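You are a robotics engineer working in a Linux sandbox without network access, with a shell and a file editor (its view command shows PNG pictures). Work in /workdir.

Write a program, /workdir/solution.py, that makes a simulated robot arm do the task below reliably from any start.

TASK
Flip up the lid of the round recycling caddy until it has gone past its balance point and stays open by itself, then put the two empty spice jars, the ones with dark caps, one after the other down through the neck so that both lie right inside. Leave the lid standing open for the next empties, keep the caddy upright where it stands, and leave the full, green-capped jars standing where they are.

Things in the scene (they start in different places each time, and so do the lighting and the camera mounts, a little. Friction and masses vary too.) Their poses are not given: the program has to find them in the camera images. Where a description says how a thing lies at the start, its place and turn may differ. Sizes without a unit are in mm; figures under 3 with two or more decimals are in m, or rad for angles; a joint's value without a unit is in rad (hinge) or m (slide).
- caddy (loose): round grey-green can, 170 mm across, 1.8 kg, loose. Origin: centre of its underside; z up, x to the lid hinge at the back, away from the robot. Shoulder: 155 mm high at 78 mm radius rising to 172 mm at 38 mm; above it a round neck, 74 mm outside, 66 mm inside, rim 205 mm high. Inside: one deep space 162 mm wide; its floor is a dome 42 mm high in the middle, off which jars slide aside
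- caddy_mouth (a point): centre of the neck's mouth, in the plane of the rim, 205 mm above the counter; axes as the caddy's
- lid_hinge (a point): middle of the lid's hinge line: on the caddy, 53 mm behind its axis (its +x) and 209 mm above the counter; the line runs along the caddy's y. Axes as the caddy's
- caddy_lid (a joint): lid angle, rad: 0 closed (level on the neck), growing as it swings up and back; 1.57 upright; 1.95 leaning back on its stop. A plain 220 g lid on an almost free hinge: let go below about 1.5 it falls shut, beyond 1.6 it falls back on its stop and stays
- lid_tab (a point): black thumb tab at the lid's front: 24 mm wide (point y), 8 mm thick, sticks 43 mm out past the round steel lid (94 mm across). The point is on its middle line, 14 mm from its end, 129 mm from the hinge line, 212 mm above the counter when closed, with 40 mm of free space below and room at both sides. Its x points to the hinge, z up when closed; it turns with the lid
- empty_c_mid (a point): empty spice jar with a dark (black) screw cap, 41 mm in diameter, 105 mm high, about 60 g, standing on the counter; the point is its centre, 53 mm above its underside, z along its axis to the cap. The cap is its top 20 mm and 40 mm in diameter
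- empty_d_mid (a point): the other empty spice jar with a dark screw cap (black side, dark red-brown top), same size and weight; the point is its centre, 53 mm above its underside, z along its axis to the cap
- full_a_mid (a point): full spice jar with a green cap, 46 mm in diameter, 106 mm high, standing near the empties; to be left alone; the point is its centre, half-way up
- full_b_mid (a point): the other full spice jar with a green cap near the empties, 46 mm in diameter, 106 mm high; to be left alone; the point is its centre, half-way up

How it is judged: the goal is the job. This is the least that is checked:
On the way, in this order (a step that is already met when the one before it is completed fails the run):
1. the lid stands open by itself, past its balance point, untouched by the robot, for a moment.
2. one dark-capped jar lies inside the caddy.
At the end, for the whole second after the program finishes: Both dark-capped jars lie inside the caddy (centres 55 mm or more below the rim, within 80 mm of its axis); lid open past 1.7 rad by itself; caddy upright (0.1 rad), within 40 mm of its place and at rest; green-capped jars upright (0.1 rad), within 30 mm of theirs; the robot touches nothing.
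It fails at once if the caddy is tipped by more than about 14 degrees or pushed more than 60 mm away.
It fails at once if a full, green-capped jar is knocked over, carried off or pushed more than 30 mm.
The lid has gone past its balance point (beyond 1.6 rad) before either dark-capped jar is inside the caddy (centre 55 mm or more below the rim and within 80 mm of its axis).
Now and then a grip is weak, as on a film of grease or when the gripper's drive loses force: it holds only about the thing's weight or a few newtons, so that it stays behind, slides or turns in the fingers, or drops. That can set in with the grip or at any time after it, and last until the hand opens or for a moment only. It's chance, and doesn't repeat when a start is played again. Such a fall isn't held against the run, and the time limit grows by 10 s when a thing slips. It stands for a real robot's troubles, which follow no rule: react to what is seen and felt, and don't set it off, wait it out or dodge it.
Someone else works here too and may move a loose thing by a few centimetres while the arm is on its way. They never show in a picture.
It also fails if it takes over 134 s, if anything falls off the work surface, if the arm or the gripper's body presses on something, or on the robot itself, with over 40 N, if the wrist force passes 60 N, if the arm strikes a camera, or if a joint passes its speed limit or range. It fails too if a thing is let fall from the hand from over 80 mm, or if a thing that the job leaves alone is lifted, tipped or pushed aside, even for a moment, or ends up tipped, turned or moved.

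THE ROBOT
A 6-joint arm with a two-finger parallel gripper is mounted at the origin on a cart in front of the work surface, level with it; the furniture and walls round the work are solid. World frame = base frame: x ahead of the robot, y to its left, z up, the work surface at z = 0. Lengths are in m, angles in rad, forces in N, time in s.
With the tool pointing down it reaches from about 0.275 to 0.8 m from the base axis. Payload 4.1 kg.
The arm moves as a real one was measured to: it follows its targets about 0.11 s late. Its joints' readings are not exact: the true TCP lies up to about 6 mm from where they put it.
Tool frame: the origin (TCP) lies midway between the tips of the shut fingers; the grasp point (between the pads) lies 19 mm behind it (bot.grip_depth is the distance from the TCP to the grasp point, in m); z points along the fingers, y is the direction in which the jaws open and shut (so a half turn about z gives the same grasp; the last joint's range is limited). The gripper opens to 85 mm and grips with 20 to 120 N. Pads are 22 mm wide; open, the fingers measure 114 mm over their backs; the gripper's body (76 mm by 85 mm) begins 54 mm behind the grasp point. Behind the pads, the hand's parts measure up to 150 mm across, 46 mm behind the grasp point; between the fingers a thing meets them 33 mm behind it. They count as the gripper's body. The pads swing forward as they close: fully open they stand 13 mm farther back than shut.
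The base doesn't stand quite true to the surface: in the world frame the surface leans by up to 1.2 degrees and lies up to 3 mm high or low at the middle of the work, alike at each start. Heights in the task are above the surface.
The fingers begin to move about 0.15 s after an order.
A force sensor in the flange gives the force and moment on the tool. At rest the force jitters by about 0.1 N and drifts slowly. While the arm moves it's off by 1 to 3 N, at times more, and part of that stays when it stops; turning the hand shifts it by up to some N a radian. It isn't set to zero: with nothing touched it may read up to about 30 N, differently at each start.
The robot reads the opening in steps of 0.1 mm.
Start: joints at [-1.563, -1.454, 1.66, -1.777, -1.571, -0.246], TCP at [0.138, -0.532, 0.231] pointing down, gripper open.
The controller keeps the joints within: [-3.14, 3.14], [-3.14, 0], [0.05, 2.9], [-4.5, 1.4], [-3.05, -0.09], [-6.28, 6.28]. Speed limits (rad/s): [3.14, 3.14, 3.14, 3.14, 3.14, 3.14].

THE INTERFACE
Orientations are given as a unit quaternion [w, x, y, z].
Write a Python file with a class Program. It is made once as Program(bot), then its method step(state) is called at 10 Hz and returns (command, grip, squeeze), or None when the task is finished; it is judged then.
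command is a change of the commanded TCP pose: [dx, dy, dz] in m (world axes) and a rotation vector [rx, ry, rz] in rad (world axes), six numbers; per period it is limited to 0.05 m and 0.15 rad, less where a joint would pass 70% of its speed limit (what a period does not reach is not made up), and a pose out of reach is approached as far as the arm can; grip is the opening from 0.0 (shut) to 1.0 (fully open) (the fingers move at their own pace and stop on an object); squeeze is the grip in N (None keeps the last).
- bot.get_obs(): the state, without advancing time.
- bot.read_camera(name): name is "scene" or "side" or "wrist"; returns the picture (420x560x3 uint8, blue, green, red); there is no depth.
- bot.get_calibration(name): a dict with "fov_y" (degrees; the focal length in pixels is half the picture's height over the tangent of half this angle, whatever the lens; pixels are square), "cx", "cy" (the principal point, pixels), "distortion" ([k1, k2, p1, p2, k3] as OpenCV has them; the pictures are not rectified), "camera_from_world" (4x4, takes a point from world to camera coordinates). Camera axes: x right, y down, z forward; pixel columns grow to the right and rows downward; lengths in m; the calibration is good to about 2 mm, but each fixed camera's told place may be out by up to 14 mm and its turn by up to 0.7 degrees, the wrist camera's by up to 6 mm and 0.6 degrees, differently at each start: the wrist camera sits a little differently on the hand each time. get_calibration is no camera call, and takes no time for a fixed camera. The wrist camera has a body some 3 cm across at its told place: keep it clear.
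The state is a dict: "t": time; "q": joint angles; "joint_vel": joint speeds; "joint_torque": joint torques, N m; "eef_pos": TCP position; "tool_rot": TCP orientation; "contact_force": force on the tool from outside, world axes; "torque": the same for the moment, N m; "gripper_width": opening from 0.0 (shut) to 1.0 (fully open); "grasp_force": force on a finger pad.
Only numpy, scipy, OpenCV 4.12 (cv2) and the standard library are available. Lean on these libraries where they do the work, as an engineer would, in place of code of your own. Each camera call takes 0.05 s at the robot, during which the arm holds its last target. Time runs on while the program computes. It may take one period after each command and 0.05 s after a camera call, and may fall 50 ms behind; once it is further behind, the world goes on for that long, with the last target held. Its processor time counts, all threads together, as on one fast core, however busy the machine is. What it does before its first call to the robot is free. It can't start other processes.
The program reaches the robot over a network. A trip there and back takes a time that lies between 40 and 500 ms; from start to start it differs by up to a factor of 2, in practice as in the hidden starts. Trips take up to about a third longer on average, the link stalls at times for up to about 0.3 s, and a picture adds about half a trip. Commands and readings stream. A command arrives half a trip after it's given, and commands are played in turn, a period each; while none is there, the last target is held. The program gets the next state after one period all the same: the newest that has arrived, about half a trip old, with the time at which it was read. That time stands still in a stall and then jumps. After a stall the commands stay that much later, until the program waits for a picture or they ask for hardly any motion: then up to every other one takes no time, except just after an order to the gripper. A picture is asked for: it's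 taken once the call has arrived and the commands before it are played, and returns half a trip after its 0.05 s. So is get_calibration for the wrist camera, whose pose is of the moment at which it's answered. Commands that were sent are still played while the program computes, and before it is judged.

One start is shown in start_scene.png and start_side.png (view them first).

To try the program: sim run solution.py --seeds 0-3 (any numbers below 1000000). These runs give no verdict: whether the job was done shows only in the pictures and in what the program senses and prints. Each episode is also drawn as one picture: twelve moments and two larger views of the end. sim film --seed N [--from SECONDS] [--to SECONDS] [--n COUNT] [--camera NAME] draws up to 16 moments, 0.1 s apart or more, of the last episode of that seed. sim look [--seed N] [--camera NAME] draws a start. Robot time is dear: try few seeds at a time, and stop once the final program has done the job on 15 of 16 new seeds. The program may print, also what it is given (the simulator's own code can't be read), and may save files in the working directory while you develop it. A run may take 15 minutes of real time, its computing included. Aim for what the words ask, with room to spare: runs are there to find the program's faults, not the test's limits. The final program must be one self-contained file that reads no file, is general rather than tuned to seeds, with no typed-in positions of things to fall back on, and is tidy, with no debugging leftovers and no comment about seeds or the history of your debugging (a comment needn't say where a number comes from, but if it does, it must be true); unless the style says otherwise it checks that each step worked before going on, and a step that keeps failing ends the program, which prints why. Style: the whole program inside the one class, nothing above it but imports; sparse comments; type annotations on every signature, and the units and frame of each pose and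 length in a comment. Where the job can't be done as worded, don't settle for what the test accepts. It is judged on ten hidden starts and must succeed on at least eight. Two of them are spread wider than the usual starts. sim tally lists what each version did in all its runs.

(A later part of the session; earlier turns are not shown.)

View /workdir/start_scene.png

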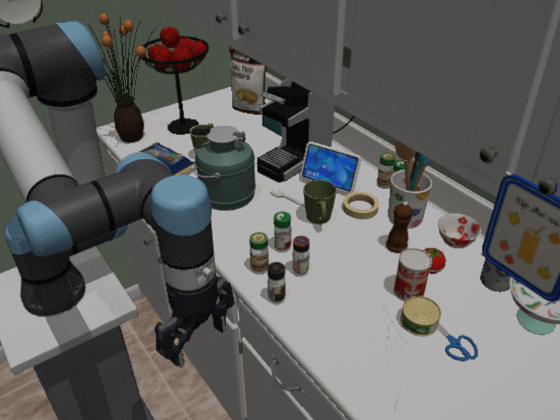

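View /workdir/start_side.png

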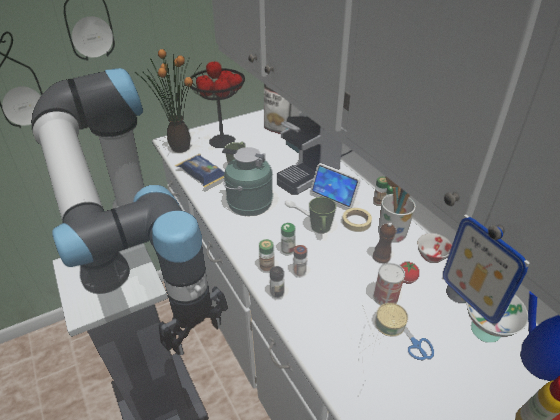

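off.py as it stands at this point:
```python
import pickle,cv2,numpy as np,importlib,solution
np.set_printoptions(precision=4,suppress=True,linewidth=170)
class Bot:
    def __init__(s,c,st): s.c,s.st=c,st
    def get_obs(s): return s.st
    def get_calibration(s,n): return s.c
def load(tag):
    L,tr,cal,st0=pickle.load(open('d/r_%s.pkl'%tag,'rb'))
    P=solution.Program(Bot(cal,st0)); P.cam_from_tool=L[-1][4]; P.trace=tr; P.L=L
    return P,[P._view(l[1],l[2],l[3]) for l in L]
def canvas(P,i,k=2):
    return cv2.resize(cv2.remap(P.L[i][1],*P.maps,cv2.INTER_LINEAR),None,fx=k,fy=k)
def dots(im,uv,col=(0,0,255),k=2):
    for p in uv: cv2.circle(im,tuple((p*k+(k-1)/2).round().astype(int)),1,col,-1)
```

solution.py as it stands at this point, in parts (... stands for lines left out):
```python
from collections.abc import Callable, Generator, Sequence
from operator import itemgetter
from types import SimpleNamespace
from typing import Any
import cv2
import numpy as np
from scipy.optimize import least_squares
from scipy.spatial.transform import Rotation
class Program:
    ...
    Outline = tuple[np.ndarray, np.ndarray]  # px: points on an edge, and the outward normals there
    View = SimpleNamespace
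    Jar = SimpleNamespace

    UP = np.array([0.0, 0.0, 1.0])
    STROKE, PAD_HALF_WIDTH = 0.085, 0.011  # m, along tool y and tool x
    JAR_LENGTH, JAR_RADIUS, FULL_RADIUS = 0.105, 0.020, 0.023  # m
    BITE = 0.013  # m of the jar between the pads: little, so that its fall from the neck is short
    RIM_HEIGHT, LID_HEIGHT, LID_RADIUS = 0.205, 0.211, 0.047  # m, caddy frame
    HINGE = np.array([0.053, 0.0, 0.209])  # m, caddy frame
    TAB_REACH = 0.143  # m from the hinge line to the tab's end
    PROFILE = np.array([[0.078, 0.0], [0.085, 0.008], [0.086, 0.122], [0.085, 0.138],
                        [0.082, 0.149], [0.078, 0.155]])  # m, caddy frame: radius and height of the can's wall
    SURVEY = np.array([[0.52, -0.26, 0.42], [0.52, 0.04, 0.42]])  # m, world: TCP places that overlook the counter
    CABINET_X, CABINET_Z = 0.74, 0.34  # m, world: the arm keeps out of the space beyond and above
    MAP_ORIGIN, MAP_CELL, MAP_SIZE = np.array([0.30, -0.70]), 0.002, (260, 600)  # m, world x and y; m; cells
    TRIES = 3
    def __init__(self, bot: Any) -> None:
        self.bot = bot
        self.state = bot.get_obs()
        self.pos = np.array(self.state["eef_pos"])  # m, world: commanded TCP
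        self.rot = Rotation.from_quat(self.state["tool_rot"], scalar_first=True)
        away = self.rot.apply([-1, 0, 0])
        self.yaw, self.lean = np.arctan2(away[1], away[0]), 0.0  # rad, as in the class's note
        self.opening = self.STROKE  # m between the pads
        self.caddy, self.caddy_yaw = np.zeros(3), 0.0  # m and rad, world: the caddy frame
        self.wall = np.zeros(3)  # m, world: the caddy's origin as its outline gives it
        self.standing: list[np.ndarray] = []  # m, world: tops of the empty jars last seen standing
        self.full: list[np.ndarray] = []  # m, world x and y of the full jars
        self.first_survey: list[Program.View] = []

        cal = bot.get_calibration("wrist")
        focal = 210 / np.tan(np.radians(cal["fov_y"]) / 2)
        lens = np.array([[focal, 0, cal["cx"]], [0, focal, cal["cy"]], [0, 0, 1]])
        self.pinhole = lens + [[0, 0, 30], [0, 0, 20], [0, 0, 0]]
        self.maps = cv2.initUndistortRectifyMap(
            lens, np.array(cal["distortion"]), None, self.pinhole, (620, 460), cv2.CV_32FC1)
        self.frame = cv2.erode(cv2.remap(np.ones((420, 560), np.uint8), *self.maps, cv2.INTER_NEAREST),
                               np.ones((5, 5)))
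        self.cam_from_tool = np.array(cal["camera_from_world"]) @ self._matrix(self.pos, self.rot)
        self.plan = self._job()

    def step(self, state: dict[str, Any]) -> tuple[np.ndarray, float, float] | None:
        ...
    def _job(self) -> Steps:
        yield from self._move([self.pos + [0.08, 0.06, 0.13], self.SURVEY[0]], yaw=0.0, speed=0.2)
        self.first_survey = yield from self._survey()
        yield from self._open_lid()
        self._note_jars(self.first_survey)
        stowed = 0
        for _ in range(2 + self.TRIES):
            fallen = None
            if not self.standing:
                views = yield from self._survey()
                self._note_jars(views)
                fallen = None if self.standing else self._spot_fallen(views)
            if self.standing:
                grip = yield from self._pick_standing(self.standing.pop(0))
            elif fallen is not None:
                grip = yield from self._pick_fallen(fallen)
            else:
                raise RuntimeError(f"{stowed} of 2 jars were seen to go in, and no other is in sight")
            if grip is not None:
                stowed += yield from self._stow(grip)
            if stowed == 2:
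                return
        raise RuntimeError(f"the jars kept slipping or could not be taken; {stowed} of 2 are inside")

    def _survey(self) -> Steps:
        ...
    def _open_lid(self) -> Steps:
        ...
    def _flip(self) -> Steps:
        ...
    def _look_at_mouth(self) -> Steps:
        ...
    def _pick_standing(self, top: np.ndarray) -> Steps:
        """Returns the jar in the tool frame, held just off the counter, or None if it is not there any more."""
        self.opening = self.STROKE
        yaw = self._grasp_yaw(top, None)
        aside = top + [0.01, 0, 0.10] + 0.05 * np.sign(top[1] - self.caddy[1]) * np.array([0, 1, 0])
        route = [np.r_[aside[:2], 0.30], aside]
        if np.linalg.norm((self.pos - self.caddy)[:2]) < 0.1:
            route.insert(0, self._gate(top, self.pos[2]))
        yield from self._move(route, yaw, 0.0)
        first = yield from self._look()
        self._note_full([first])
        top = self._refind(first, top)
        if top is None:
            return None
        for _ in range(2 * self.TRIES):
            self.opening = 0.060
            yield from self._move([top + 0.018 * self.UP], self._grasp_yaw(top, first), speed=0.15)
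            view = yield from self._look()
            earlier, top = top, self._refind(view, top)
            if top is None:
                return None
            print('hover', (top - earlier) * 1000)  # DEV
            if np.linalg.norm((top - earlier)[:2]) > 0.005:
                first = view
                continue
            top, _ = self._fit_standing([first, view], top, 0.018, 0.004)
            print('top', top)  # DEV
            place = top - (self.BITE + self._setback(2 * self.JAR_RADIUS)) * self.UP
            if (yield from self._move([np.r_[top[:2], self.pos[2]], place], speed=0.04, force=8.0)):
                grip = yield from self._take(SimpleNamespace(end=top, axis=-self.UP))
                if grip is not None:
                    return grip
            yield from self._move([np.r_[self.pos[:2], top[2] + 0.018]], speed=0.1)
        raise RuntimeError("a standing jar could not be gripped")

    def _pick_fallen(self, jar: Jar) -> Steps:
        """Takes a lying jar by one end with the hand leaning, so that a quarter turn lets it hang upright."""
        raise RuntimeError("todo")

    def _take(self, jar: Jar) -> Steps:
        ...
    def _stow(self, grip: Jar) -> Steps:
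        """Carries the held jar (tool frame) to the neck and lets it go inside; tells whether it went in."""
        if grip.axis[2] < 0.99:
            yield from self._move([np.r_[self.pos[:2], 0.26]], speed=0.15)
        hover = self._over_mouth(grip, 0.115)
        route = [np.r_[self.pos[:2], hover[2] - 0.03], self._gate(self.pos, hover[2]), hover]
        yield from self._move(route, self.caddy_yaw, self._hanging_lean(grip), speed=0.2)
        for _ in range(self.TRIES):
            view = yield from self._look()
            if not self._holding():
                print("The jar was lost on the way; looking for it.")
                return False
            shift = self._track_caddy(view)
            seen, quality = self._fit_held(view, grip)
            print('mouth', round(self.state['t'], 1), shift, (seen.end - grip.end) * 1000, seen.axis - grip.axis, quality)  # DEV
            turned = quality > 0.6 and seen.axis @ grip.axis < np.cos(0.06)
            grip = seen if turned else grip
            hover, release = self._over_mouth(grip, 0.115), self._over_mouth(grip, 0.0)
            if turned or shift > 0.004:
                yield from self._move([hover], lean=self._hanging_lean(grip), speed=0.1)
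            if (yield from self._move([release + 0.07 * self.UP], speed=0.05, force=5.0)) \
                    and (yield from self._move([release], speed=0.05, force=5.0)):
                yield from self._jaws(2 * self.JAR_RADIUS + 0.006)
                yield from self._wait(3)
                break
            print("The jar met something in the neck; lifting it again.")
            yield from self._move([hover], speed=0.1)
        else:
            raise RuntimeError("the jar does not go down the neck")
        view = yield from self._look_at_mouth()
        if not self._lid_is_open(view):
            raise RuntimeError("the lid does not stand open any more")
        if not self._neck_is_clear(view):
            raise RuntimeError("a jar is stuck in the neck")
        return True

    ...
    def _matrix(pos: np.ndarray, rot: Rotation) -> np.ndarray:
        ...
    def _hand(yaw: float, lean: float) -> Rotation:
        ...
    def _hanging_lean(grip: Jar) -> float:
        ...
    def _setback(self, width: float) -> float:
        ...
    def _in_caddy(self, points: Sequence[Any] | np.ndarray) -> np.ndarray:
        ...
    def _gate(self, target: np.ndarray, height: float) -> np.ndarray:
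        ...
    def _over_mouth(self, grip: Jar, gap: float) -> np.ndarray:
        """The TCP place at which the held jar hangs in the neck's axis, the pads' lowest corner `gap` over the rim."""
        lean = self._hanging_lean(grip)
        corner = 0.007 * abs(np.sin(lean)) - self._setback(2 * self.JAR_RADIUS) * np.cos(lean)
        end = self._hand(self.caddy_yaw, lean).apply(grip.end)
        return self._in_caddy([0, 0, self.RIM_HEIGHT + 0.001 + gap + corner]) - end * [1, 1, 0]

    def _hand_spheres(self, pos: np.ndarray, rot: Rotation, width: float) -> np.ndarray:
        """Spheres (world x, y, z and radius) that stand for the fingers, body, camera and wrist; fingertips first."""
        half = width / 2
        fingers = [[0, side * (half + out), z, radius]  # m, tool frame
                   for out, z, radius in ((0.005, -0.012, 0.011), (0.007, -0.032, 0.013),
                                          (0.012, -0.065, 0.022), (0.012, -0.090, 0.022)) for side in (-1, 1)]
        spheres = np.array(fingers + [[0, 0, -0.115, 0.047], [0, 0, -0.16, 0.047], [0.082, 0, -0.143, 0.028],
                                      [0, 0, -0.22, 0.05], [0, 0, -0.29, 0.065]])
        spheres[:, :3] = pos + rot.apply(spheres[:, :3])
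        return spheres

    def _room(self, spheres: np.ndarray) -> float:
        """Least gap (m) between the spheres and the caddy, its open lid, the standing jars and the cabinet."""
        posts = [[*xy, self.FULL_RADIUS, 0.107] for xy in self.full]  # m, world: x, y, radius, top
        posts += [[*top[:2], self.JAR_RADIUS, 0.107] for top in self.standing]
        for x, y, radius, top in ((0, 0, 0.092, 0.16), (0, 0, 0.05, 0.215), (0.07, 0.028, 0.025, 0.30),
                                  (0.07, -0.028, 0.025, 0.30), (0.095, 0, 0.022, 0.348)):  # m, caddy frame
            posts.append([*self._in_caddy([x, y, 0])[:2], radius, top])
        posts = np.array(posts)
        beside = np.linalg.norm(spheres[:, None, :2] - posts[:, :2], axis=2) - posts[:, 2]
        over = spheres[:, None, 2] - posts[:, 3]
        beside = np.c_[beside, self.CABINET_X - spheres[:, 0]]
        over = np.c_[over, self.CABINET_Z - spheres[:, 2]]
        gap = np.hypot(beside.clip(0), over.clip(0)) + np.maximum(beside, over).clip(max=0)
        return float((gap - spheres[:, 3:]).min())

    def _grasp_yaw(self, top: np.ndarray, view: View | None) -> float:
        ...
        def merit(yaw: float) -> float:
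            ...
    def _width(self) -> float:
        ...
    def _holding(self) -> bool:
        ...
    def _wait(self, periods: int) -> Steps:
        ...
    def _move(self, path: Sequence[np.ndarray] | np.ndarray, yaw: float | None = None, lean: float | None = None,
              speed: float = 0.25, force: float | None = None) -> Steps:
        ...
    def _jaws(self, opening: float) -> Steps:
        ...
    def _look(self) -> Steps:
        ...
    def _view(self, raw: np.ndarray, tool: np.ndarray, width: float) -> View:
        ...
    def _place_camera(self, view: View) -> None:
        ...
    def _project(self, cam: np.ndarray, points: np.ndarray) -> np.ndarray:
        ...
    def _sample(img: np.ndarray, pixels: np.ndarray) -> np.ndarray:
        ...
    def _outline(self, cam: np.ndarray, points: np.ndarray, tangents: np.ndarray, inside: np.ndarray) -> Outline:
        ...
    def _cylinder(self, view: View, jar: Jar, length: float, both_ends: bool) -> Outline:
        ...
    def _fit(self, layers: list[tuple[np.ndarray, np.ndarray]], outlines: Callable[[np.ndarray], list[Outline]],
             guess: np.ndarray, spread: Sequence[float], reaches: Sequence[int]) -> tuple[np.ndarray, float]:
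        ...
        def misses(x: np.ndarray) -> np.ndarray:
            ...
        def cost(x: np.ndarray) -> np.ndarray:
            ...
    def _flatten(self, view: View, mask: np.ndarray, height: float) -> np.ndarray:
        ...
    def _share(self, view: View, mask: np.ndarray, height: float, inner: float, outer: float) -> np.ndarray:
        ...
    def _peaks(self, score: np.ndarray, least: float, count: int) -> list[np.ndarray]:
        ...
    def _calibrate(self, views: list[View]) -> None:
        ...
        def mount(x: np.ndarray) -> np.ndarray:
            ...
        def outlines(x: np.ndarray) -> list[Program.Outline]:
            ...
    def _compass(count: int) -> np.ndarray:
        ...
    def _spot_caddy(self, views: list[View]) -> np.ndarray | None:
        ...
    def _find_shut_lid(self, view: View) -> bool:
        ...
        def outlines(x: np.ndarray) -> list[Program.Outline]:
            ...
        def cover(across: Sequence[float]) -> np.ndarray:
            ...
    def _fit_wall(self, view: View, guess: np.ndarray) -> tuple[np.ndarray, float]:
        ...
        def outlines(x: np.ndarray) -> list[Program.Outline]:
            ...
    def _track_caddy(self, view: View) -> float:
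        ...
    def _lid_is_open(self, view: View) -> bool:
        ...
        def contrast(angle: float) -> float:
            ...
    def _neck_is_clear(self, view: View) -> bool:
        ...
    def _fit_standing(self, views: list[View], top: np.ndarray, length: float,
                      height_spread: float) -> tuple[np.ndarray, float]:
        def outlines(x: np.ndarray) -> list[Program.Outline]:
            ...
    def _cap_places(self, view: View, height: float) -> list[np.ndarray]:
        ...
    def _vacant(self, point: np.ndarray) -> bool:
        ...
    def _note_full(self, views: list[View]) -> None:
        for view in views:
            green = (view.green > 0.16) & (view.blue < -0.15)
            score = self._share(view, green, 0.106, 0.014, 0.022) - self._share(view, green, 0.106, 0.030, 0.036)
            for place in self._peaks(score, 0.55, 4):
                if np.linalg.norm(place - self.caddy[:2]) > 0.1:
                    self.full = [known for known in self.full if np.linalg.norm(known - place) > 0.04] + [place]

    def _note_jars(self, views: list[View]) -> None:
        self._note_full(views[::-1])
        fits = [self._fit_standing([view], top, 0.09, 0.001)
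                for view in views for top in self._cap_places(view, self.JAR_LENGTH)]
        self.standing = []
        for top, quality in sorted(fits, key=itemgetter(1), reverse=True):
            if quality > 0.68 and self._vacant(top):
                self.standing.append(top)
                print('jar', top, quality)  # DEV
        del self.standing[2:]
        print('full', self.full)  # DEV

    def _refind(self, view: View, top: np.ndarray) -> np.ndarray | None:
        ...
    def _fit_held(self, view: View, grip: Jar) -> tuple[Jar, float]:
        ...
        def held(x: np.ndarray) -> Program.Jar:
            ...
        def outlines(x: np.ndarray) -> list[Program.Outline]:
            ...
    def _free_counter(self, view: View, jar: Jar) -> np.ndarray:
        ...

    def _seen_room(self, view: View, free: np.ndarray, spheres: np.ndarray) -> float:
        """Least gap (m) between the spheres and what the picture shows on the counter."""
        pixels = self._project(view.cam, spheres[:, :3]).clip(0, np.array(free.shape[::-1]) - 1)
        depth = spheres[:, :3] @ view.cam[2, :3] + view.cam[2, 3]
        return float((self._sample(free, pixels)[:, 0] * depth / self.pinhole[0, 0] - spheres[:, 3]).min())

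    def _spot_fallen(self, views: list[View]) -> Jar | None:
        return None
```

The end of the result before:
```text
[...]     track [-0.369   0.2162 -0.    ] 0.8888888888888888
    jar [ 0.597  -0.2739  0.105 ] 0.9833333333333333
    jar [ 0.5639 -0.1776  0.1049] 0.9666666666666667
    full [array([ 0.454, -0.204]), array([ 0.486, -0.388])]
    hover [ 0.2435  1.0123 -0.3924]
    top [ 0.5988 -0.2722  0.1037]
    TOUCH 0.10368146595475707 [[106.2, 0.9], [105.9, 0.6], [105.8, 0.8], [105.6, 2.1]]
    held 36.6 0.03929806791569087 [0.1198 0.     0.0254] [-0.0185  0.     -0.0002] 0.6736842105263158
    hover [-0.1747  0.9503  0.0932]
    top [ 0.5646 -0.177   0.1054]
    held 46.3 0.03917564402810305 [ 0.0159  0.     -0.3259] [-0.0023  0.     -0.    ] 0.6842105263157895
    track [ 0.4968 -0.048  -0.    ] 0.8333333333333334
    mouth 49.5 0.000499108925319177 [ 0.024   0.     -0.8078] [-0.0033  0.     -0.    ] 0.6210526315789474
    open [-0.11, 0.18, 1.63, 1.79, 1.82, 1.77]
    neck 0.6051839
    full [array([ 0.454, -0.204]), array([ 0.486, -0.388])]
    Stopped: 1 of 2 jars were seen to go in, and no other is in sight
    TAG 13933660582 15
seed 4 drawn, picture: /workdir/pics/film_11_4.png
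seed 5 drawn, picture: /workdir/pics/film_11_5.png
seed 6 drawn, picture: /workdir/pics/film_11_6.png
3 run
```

```bash
cd /workdir; python - <<'E'
from off import *
rows=[]
for tag in ('13933397104','13933348312','13933660582'):
    P,V=load(tag); rows.append(np.hstack([P.L[i][1] for i in (0,13,14,8)]))
cv2.imwrite('m.png',np.vstack(rows))
E
```

View /workdir/m.png

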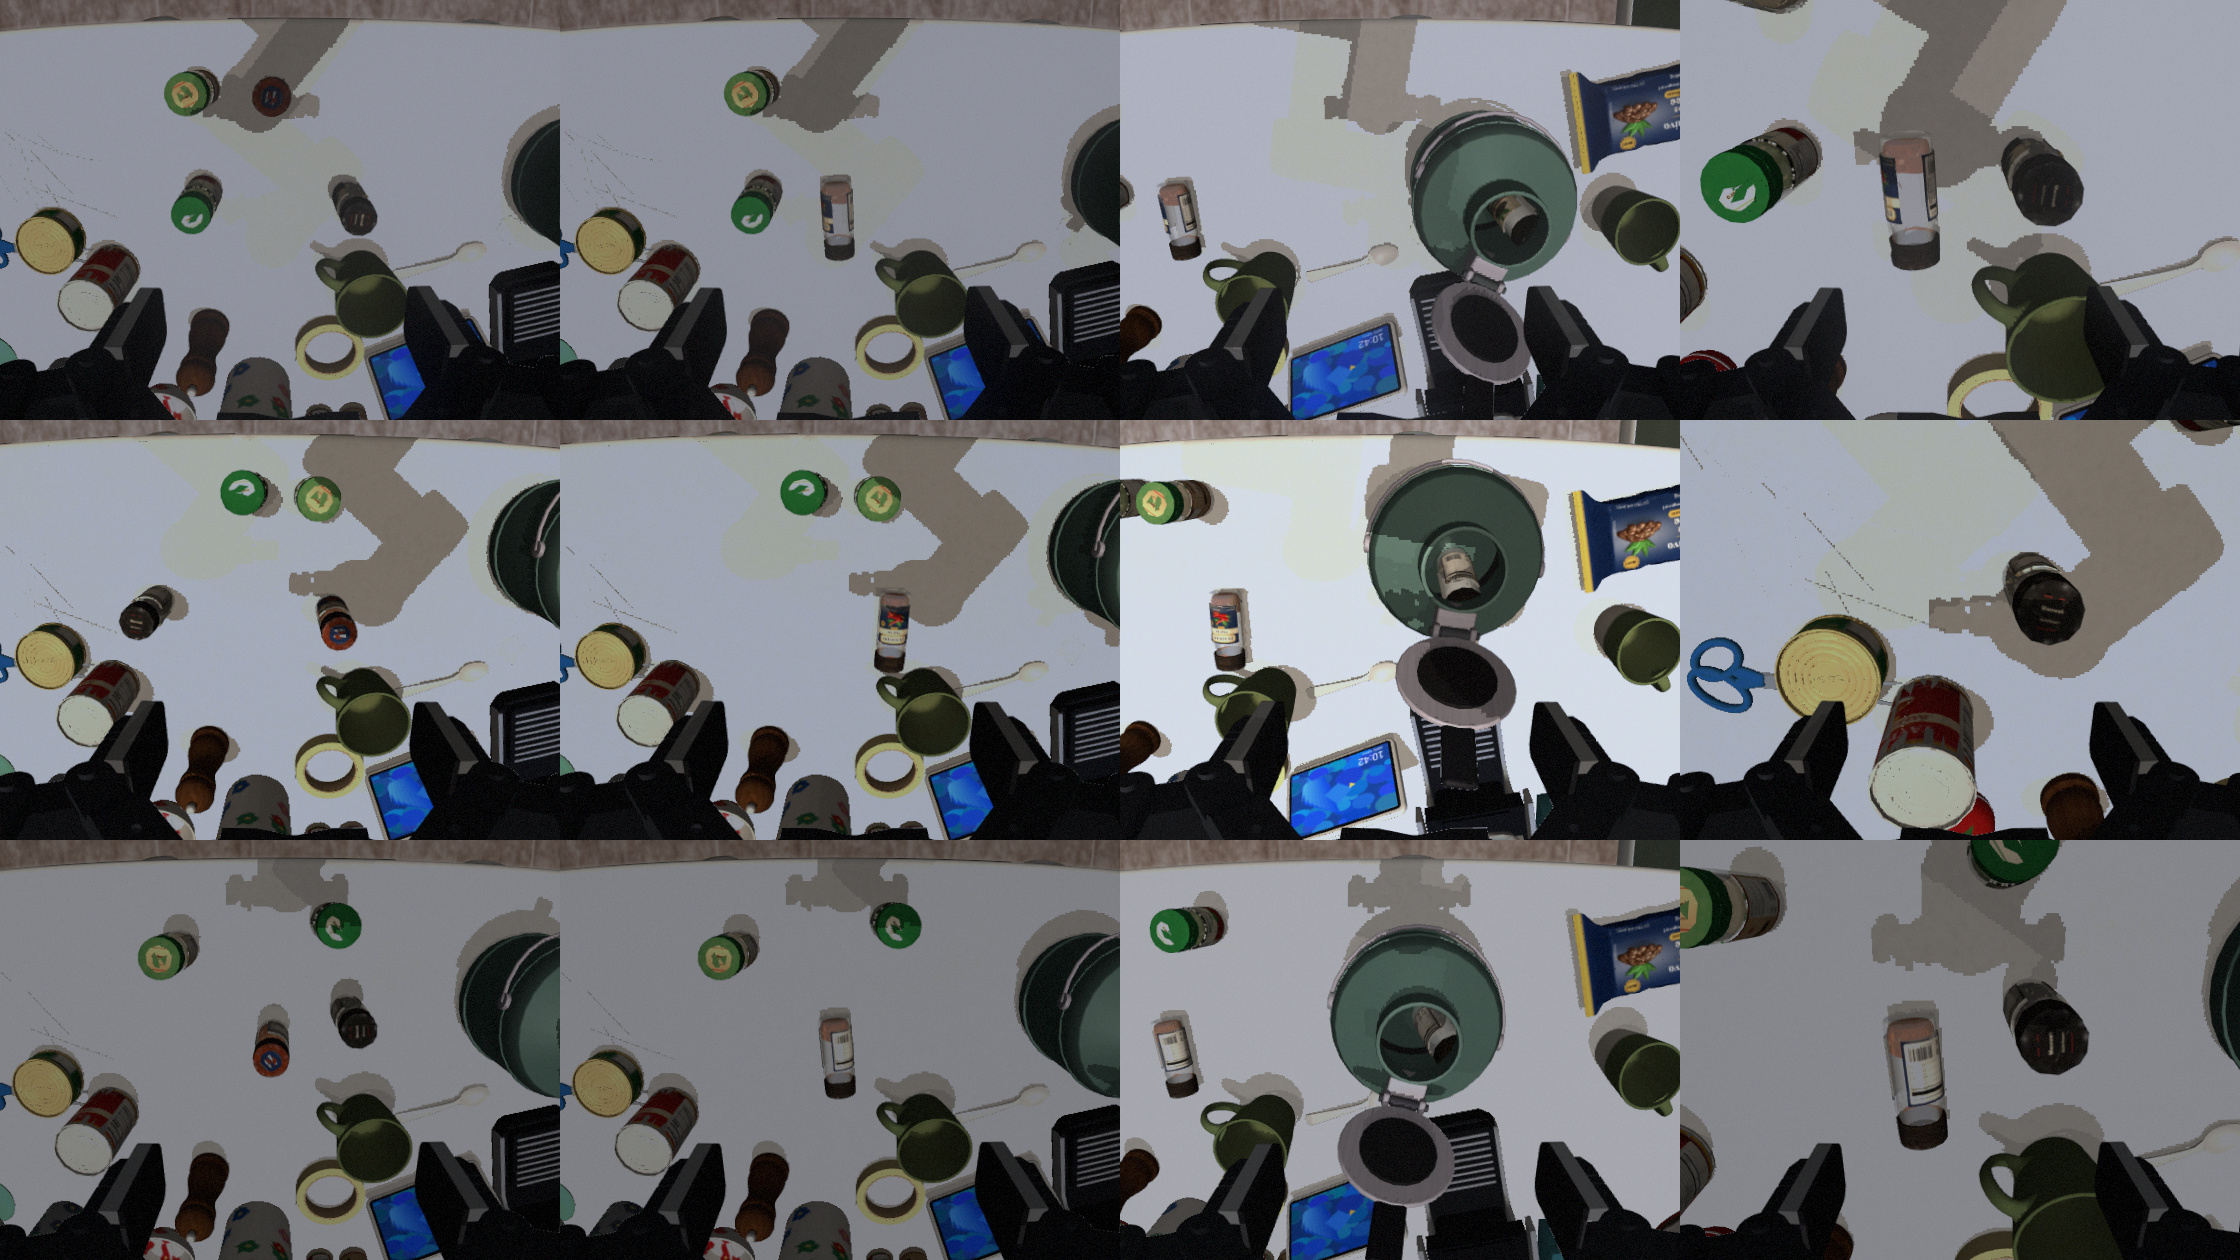

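```bash
cd /workdir; python - <<'E'
s=open('solution.py').read()
def rep(a,b):
    global s
    assert s.count(a)==1,(s.count(a),a); s=s.replace(a,b)
rep("BITE = 0.013","BITE = 0.015")
rep("""        self._note_jars(self.first_survey)
""","""        self._note_jars(self.first_survey, 0.68)
""")
rep("""                self._note_jars(views)
                fallen = None if self.standing else self._spot_fallen(views)
""","""                self._note_jars(views, 0.82)
                fallen = None if self.standing else self._spot_fallen(views)
                if fallen is None:
                    self._note_jars(views, 0.68)
""")
rep("def _note_jars(self, views: list[View]) -> None:","def _note_jars(self, views: list[View], least: float) -> None:")
rep("quality > 0.68 and self._vacant","quality > least and self._vacant")
rep("""        self.first_survey: list""","""        self.counter = 0.0  # m, world z of the counter where a jar last stood
        self.first_survey: list""")
rep("""            print('top', top)  # DEV
""","""            print('top', top)  # DEV
            self.counter = top[2] - self.JAR_LENGTH
""")
rep("""        raise RuntimeError("todo")
""","""        middle = jar.end + self.JAR_LENGTH / 2 * jar.axis
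        lookout = np.r_[min(middle[0] + 0.04, self.CABINET_X - 0.09), middle[1], 0.27]
        if self._room(self._hand_spheres(lookout, self._hand(0.0, 0.0), self.STROKE)) < 0.015:
            lookout[2] = 0.38
        yield from self._move([np.r_[lookout[:2], self.pos[2]], lookout])
        first = yield from self._look()
        self._note_full([first])
        jar = self._refind_fallen([first], jar)
        if jar is None:
            return None
        cap_first, place, yaw = self._fallen_grasp(first, jar)
        self.opening = 0.060
        clear = np.r_[place[:2], 0.37]
        if abs(yaw) > 1.0 and place[0] > self.CABINET_X - 0.15:
            yield from self._move([np.r_[self.CABINET_X - 0.15, clear[1:]]])
        yield from self._move([np.r_[min(clear[0], self.CABINET_X - 0.15), clear[1:]]], yaw, -self.FALLEN_LEAN / 2)
        yield from self._move([clear - 0.08 * self.UP, place + 0.05 * self.UP], lean=-self.FALLEN_LEAN, speed=0.15)
        for _ in range(self.TRIES):
            view = yield from self._look()
            jar = self._refind_fallen([view], jar)
            if jar is None:
                break
            held = self._by_end(jar, cap_first)
            place, turn = self._leaning_grasp(held)
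            yaw += (turn - yaw + np.pi) % (2 * np.pi) - np.pi
            yield from self._move([place + 0.04 * self.UP], yaw, speed=0.1)
            if (yield from self._move([place], speed=0.03, force=6.0)):
                grip = yield from self._take(held)
                if grip is not None:
                    yield from self._swing_clear()
                    return grip
            yield from self._move([place + 0.05 * self.UP], speed=0.1)
        yield from self._swing_clear()
        return None

    def _swing_clear(self) -> Steps:
        \"\"\"Rises from a leaning grasp and turns the hand back where neither caddy nor cabinet is in the way.\"\"\"
        side = np.sign(self.pos[1] - self.caddy[1])
        stage = np.array([self.SURVEY[0, 0], self.caddy[1] + side * max(0.25, abs(self.pos[1] - self.caddy[1])), 0.33])
        yield from self._move([np.r_[self.pos[:2], 0.26]], speed=0.15)
        yield from self._move([stage], lean=0.0, speed=0.15)
        yield from self._move([stage], yaw=self.caddy_yaw)
""")
rep("""        if grip.axis[2] < 0.99:
            yield from self._move([np.r_[self.pos[:2], 0.26]], speed=0.15)
""","")
rep("    RIM_HEIGHT, LID","    FALLEN_LEAN = 0.61  # rad from upright at which the hand takes a lying jar\n    RIM_HEIGHT, LID")
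rep("corner = 0.007 * abs","corner = 0.009 * abs")
rep("self.RIM_HEIGHT + 0.001 + gap","self.RIM_HEIGHT + gap")
rep("self._jaws(2 * self.JAR_RADIUS + 0.006)","self._jaws(max(self._width(), 2 * self.JAR_RADIUS) + 0.004)")
rep("""[0, 0, -0.22, 0.05], [0, 0, -0.29, 0.065]])
        spheres[:, :3] = pos + rot.apply(spheres[:, :3])
        return spheres
""","""[0, 0, -0.21, 0.05], [0, 0, -0.273, 0.065]])
        spheres[:, :3] = pos + rot.apply(spheres[:, :3])
        wrist = spheres[-1, :3]
        swing = np.arctan2(wrist[1], wrist[0]) - np.arcsin(min(1.0, 0.133 / np.linalg.norm(wrist[:2])))
        across = np.array([-np.sin(swing), np.cos(swing), 0])
        back = np.cross(across, rot.apply(self.UP))
        joint = wrist + 0.1 * back / np.linalg.norm(back)
        return np.vstack([spheres, np.r_[joint, 0.055], np.r_[joint - 0.127 * across, 0.06]])
""")
rep("the fingers, body, camera and wrist; fingertips first","the hand, camera and wrist joints; fingertips first")
rep("""        posts = np.array(posts)
""","""        posts = np.array(posts + [[0, 0, 0.08, 0.23]])  # the arm's own shoulder
""")
rep("""    # Motion
""","""    def _by_end(self, jar: Jar, cap_first: bool) -> Jar:
        return jar if cap_first else SimpleNamespace(end=jar.end + self.JAR_LENGTH * jar.axis, axis=-jar.axis)

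    def _leaning_grasp(self, jar: Jar) -> tuple[np.ndarray, float]:
        \"\"\"TCP place and yaw that put the pads' leading corner on a lying jar's axis, a bite from its end.\"\"\"
        yaw = (np.arctan2(-jar.axis[1], -jar.axis[0]) + 2.4) % (2 * np.pi) - 2.4  # within the last joint's range
        corner = [self.PAD_HALF_WIDTH, 0, -self._setback(2 * self.JAR_RADIUS)]  # m, tool frame
        target = jar.end + (self.BITE + 0.002) * jar.axis + 0.002 * self.UP
        return target - self._hand(yaw, -self.FALLEN_LEAN).apply(corner), float(yaw)

    def _fallen_grasp(self, view: View, jar: Jar) -> tuple[bool, np.ndarray, float]:
        \"\"\"Chooses the end of a lying jar that leaves the hand more room: (cap end?, TCP place, yaw).\"\"\"
        free, options = self._free_counter(view, jar), []
        for cap_first in (True, False):
            place, yaw = self._leaning_grasp(self._by_end(jar, cap_first))
            spheres = self._hand_spheres(place, self._hand(yaw, -self.FALLEN_LEAN), 0.060)
            room = min(self._room(spheres + [0, 0, lift, 0]) for lift in (0.0, 0.07, 0.14, 0.21))
            tips, body = (self._seen_room(view, free, part) for part in (spheres[:2], spheres[2:9]))
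            print('option', cap_first, place, yaw, room, tips, body)  # DEV
            if room > -0.002 and tips > -0.008 and spheres[-3, 0] < self.CABINET_X - 0.03:
                options.append((min(room, 0.02) + min(tips, 0.005) + 0.3 * min(body, 0.0) - 0.05 * spheres[-3, 0],
                                cap_first, place, yaw))
        if not options:
            raise RuntimeError("the fallen jar lies too close to other things to be taken")
        return max(options, key=itemgetter(0))[1:]

    # Motion
""")
rep("""    def _spot_fallen(self, views: list[View]) -> Jar | None:
        return None
""","""    def _lying_guesses(self, view: View, body: np.ndarray) -> list[Jar]:
        \"\"\"Dark caps with something beside them that the mask `body` shows; each jar is given by its cap's end.\"\"\"
        height = self.counter + self.JAR_RADIUS
        dark, body = self._flatten(view, view.dark, height), self._flatten(view, body, height)
        y, x = np.mgrid[-50:51, -50:51] * self.MAP_CELL
        axes, scores = self._compass(24), []
        for axis in axes:
            along, across = x * axis[0] + y * axis[1], np.abs(y * axis[0] - x * axis[1])
            cap = (np.abs(along) < 0.008) & (across < 0.016)
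            around = (along > -0.024) & (along < 0.008) & (across < 0.03) & ((along < -0.016) | (across > 0.023))
            glass = (along > 0.012) & (along < 0.09) & (across < 0.017)
            capped = cv2.filter2D(dark, -1, cap / cap.sum() - 0.7 * around / around.sum())
            scores.append(capped.clip(0) * cv2.filter2D(body, -1, glass / glass.sum()))
        scores, guesses = np.array(scores), []
        for place in self._peaks(scores.max(0), 0.15, 6):
            column, row = np.round((place - self.MAP_ORIGIN) / self.MAP_CELL).astype(int)
            axis = axes[scores[:, row, column].argmax()]
            guesses.append(SimpleNamespace(end=np.r_[place, height] - 0.01 * axis, axis=axis))
        return guesses

    def _fit_lying(self, view: View, guess: Jar) -> tuple[Jar, float]:
        def lying(x: np.ndarray) -> Program.Jar:
            return SimpleNamespace(end=np.r_[x[:2], guess.end[2]], axis=np.array([np.cos(x[2]), np.sin(x[2]), 0]))

        def outlines(x: np.ndarray) -> list[Program.Outline]:
            return [self._cylinder(view, lying(x), 0.02, True), self._cylinder(view, lying(x), self.JAR_LENGTH, True)]

        heading = np.arctan2(guess.axis[1], guess.axis[0])
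        layers = [(view.shade, view.valid), (view.colour, view.valid)]
        x, quality = max((self._fit(layers, outlines, np.r_[guess.end[:2], heading + turn], [0.005, 0.005, 0.1], (7, 4, 2))
                          for turn in (0, -0.13, 0.13, -0.26, 0.26)), key=itemgetter(1))
        return lying(x), quality

    def _spot_fallen(self, views: list[View]) -> Jar | None:
        \"\"\"Looks for a lying jar among what has changed since the first survey.\"\"\"
        fits = []
        for view, before in zip(views, self.first_survey):
            change = np.linalg.norm(view.colour - before.colour, axis=2) > 0.08
            change = cv2.morphologyEx(change.astype(np.uint8), cv2.MORPH_CLOSE, np.ones((5, 5)))
            for ring in ([[0, 0, 0], [0, 0, 0.16]], [[0, 0, 0.2], [0.08, 0, 0.29], [0.08, 0, 0.345]]):  # can, lid
                hull = self._in_caddy(ring)[:, None] + (0.085 if len(ring) == 2 else 0.05) * self._compass(16)
                cv2.fillConvexPoly(change, cv2.convexHull(self._project(view.cam, np.vstack(hull)).astype(np.int32)), 0)
            fits += [self._fit_lying(view, guess) for guess in self._lying_guesses(view, change)]
        print('fallen', fits)  # DEV
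        jar, quality = max(fits, key=itemgetter(1), default=(None, 0.0))
        return jar if quality > 0.55 else None

    def _refind_fallen(self, views: list[View], jar: Jar) -> Jar | None:
        view = views[0]
        fits = [self._fit_lying(view, jar)]
        if fits[0][1] < 0.6:
            marked = (view.light < 0.75) | (np.abs(view.green) > 0.1)
            fits += [self._fit_lying(view, guess) for guess in self._lying_guesses(view, marked)
                     if np.linalg.norm(guess.end - jar.end) < 0.06]
        print('refallen', fits)  # DEV
        jar, quality = max(fits, key=itemgetter(1))
        return jar if quality > 0.45 else None
""")
s=s.replace("self._refind_fallen([first], jar)","self._refind_fallen(first, jar)").replace("self._refind_fallen([view], jar)","self._refind_fallen(view, jar)").replace("def _refind_fallen(self, views: list[View], jar: Jar) -> Jar | None:\n        view = views[0]\n","def _refind_fallen(self, view: View, jar: Jar) -> Jar | None:\n")
rep("""        if abs(yaw) > 1.0 and place[0] > self.CABINET_X - 0.15:
            yield from self._move([np.r_[self.CABINET_X - 0.15, clear[1:]]])
        yield from self._move([np.r_[min(clear[0], self.CABINET_X - 0.15), clear[1:]]], yaw, -self.FALLEN_LEAN / 2)
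""","""        stage = np.r_[min(clear[0], self.CABINET_X - 0.15), clear[1:]]
        yield from self._move([stage])
        yield from self._move([stage], yaw)
""")
open('solution.py','w').write(s)
E
cat > t5.py <<'E'
from off import *
import time
ims=[]
for tag in ('13933397104','13933348312','13933660582'):
    P,V=load(tag); P._find_shut_lid(V[2]); P.first_survey=V[:2]; P._note_jars(V[13:15],.82)
    t=time.time(); j=P._spot_fallen(V[13:15]); print(time.time()-t)
    im=canvas(P,13); dots(im,P._cylinder(V[13],j,.105,True)[0]); ims.append(im[200:700,400:900])
    j2=P._refind_fallen(V[8],j)
    print(P._fallen_grasp(V[13],j))
    im=canvas(P,8); 
    if j2: dots(im,P._cylinder(V[8],j2,.105,True)[0])
    ims.append(im[200:700,400:900])
    print('none expected', P._spot_fallen(V[:2]))
cv2.imwrite('m.png',np.vstack([np.hstack(ims[0::2]),np.hstack(ims[1::2])]))
E
python t5.py
```

View /workdir/m.png

```text
lid [0.5761 0.1375 0.2139] 0.8 -0.4188790204786391 0.9215294520060221 [-1.931   0.7204 -2.9895] 0.8
full [array([ 0.596, -0.362]), array([ 0.464, -0.358])]
fallen [(namespace(end=array([ 0.6814, -0.2629,  0.02  ]), axis=array([-0.9988, -0.0489,  0.    ])), 0.9943181818181818), (namespace(end=array([ 0.7059, -0.1456,  0.02  ]), axis=array([-0.9676, -0.2524,  0.    ])), 0.3352272727272727), (namespace(end=array([ 0.7127, -0.1657,  0.02  ]), axis=array([-0.9784, -0.2068,  0.    ])), 0.44886363636363635), (namespace(end=array([ 0.5953, -0.3546,  0.02  ]), axis=array([0.0677, 0.9977, 0.    ])), 0.4090909090909091), (namespace(end=array([ 0.6004, -0.267 ,  0.02  ]), axis=array([0.9985, 0.0539, 0.    ])), 0.6022727272727273), (namespace(end=array([ 0.4609, -0.3559,  0.02  ]), axis=array([0.3762, 0.9265, 0.    ])), 0.39204545454545453), (namespace(end=array([ 0.6815, -0.2623,  0.02  ]), axis=array([-0.9994, -0.0346,  0.    ])), 0.9318181818181818), (namespace(end=array([ 0.5895, -0.359 ,  0.02  ]), axis=array([0.0057, 1.    , 0.    ])), 0.4772727272727273), (namespace(end=array([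 0.5947, -0.2515,  0.02  ]), axis=array([0.1181, 0.993 , 0.    ])), 0.4147727272727273), (namespace(end=array([ 0.6799, -0.2492,  0.02  ]), axis=array([-0.9269, -0.3754,  0.    ])), 0.5056818181818182), (namespace(end=array([ 0.6254, -0.251 ,  0.02  ]), axis=array([-0.1351,  0.9908,  0.    ])), 0.42613636363636365), (namespace(end=array([ 0.6083, -0.2876,  0.02  ]), axis=array([-0.4279,  0.9038,  0.    ])), 0.2215909090909091)]
2.0599870681762695
refallen [(namespace(end=array([ 0.6819, -0.2611,  0.02  ]), axis=array([-0.9981, -0.0617,  0.    ])), 0.8522727272727273)]
option True [ 0.6725 -0.2633  0.0144] 0.048904384988972094 -0.15371167049532491 0.011409233747203418 -0.020877928261608465
option False [ 0.5854 -0.2676  0.0144] 3.1904970385787643 0.02327456015955763 0.030069352641718058 0.009804509005691638
(False, array([ 0.5854, -0.2676,  0.0144]), 3.1904970385787643)
fallen []
none expected None
lid [0.5082 0.0903 0.2138] 0.8 -0.13962634015954636 0.9199257493019103 [-2.3729  0.6059 -2.3593] 0.8333333333333334
full [array([ 0.446, -0.302]), array([ 0.454, -0.224])]
fallen [(namespace(end=array([ 0.6726, -0.1982,  0.02  ]), axis=array([-0.9984,  0.0564,  0.    ])), 0.8863636363636364), (namespace(end=array([ 0.5936, -0.1943,  0.02  ]), axis=array([ 0.9993, -0.0384,  0.    ])), 0.7670454545454546), (namespace(end=array([ 0.7073, -0.4795,  0.02  ]), axis=array([-0.9852, -0.1716,  0.    ])), 0.42592592592592593), (namespace(end=array([ 0.7783, -0.3689,  0.02  ]), axis=array([0.9978, 0.0659, 0.    ])), 0.6193181818181818), (namespace(end=array([ 0.6982, -0.5158,  0.02  ]), axis=array([-0.7021,  0.7121,  0.    ])), 0.47580645161290325), (namespace(end=array([ 0.6726, -0.1966,  0.02  ]), axis=array([-0.9996,  0.0298,  0.    ])), 0.8693181818181818), (namespace(end=array([ 0.5751, -0.1938,  0.02  ]), axis=array([ 0.9994, -0.0345,  0.    ])), 0.6761363636363636), (namespace(end=array([ 0.6588, -0.1749,  0.02  ]), axis=array([-0.3753, -0.9269,  0.    ])), 0.4375), (namespace(end=array([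 0.7162, -0.2145,  0.02  ]), axis=array([-0.9841,  0.1775,  0.    ])), 0.42045454545454547)]
1.676633596420288
refallen [(namespace(end=array([ 0.6726, -0.1982,  0.02  ]), axis=array([-0.9984,  0.0564,  0.    ])), 0.0)]
option True [ 0.6638 -0.1977  0.0144] -0.05644025949142106 -0.14492020607607253 -0.007476187451734645 -0.047
option False [ 0.5767 -0.1928  0.0144] 3.085152394098372 -0.003175858765739857 0.07730732283563553 0.00011432368635012902
Traceback (most recent call last):
  File "/workdir/t5.py", line 9, in <module>
    print(P._fallen_grasp(V[13],j))
          ~~~~~~~~~~~~~~~^^^^^^^^^
  File "/workdir/solution.py", line 400, in _fallen_grasp
    raise RuntimeError("the fallen jar lies too close to other things to be taken")
RuntimeError: the fallen jar lies too close to other things to be taken
```

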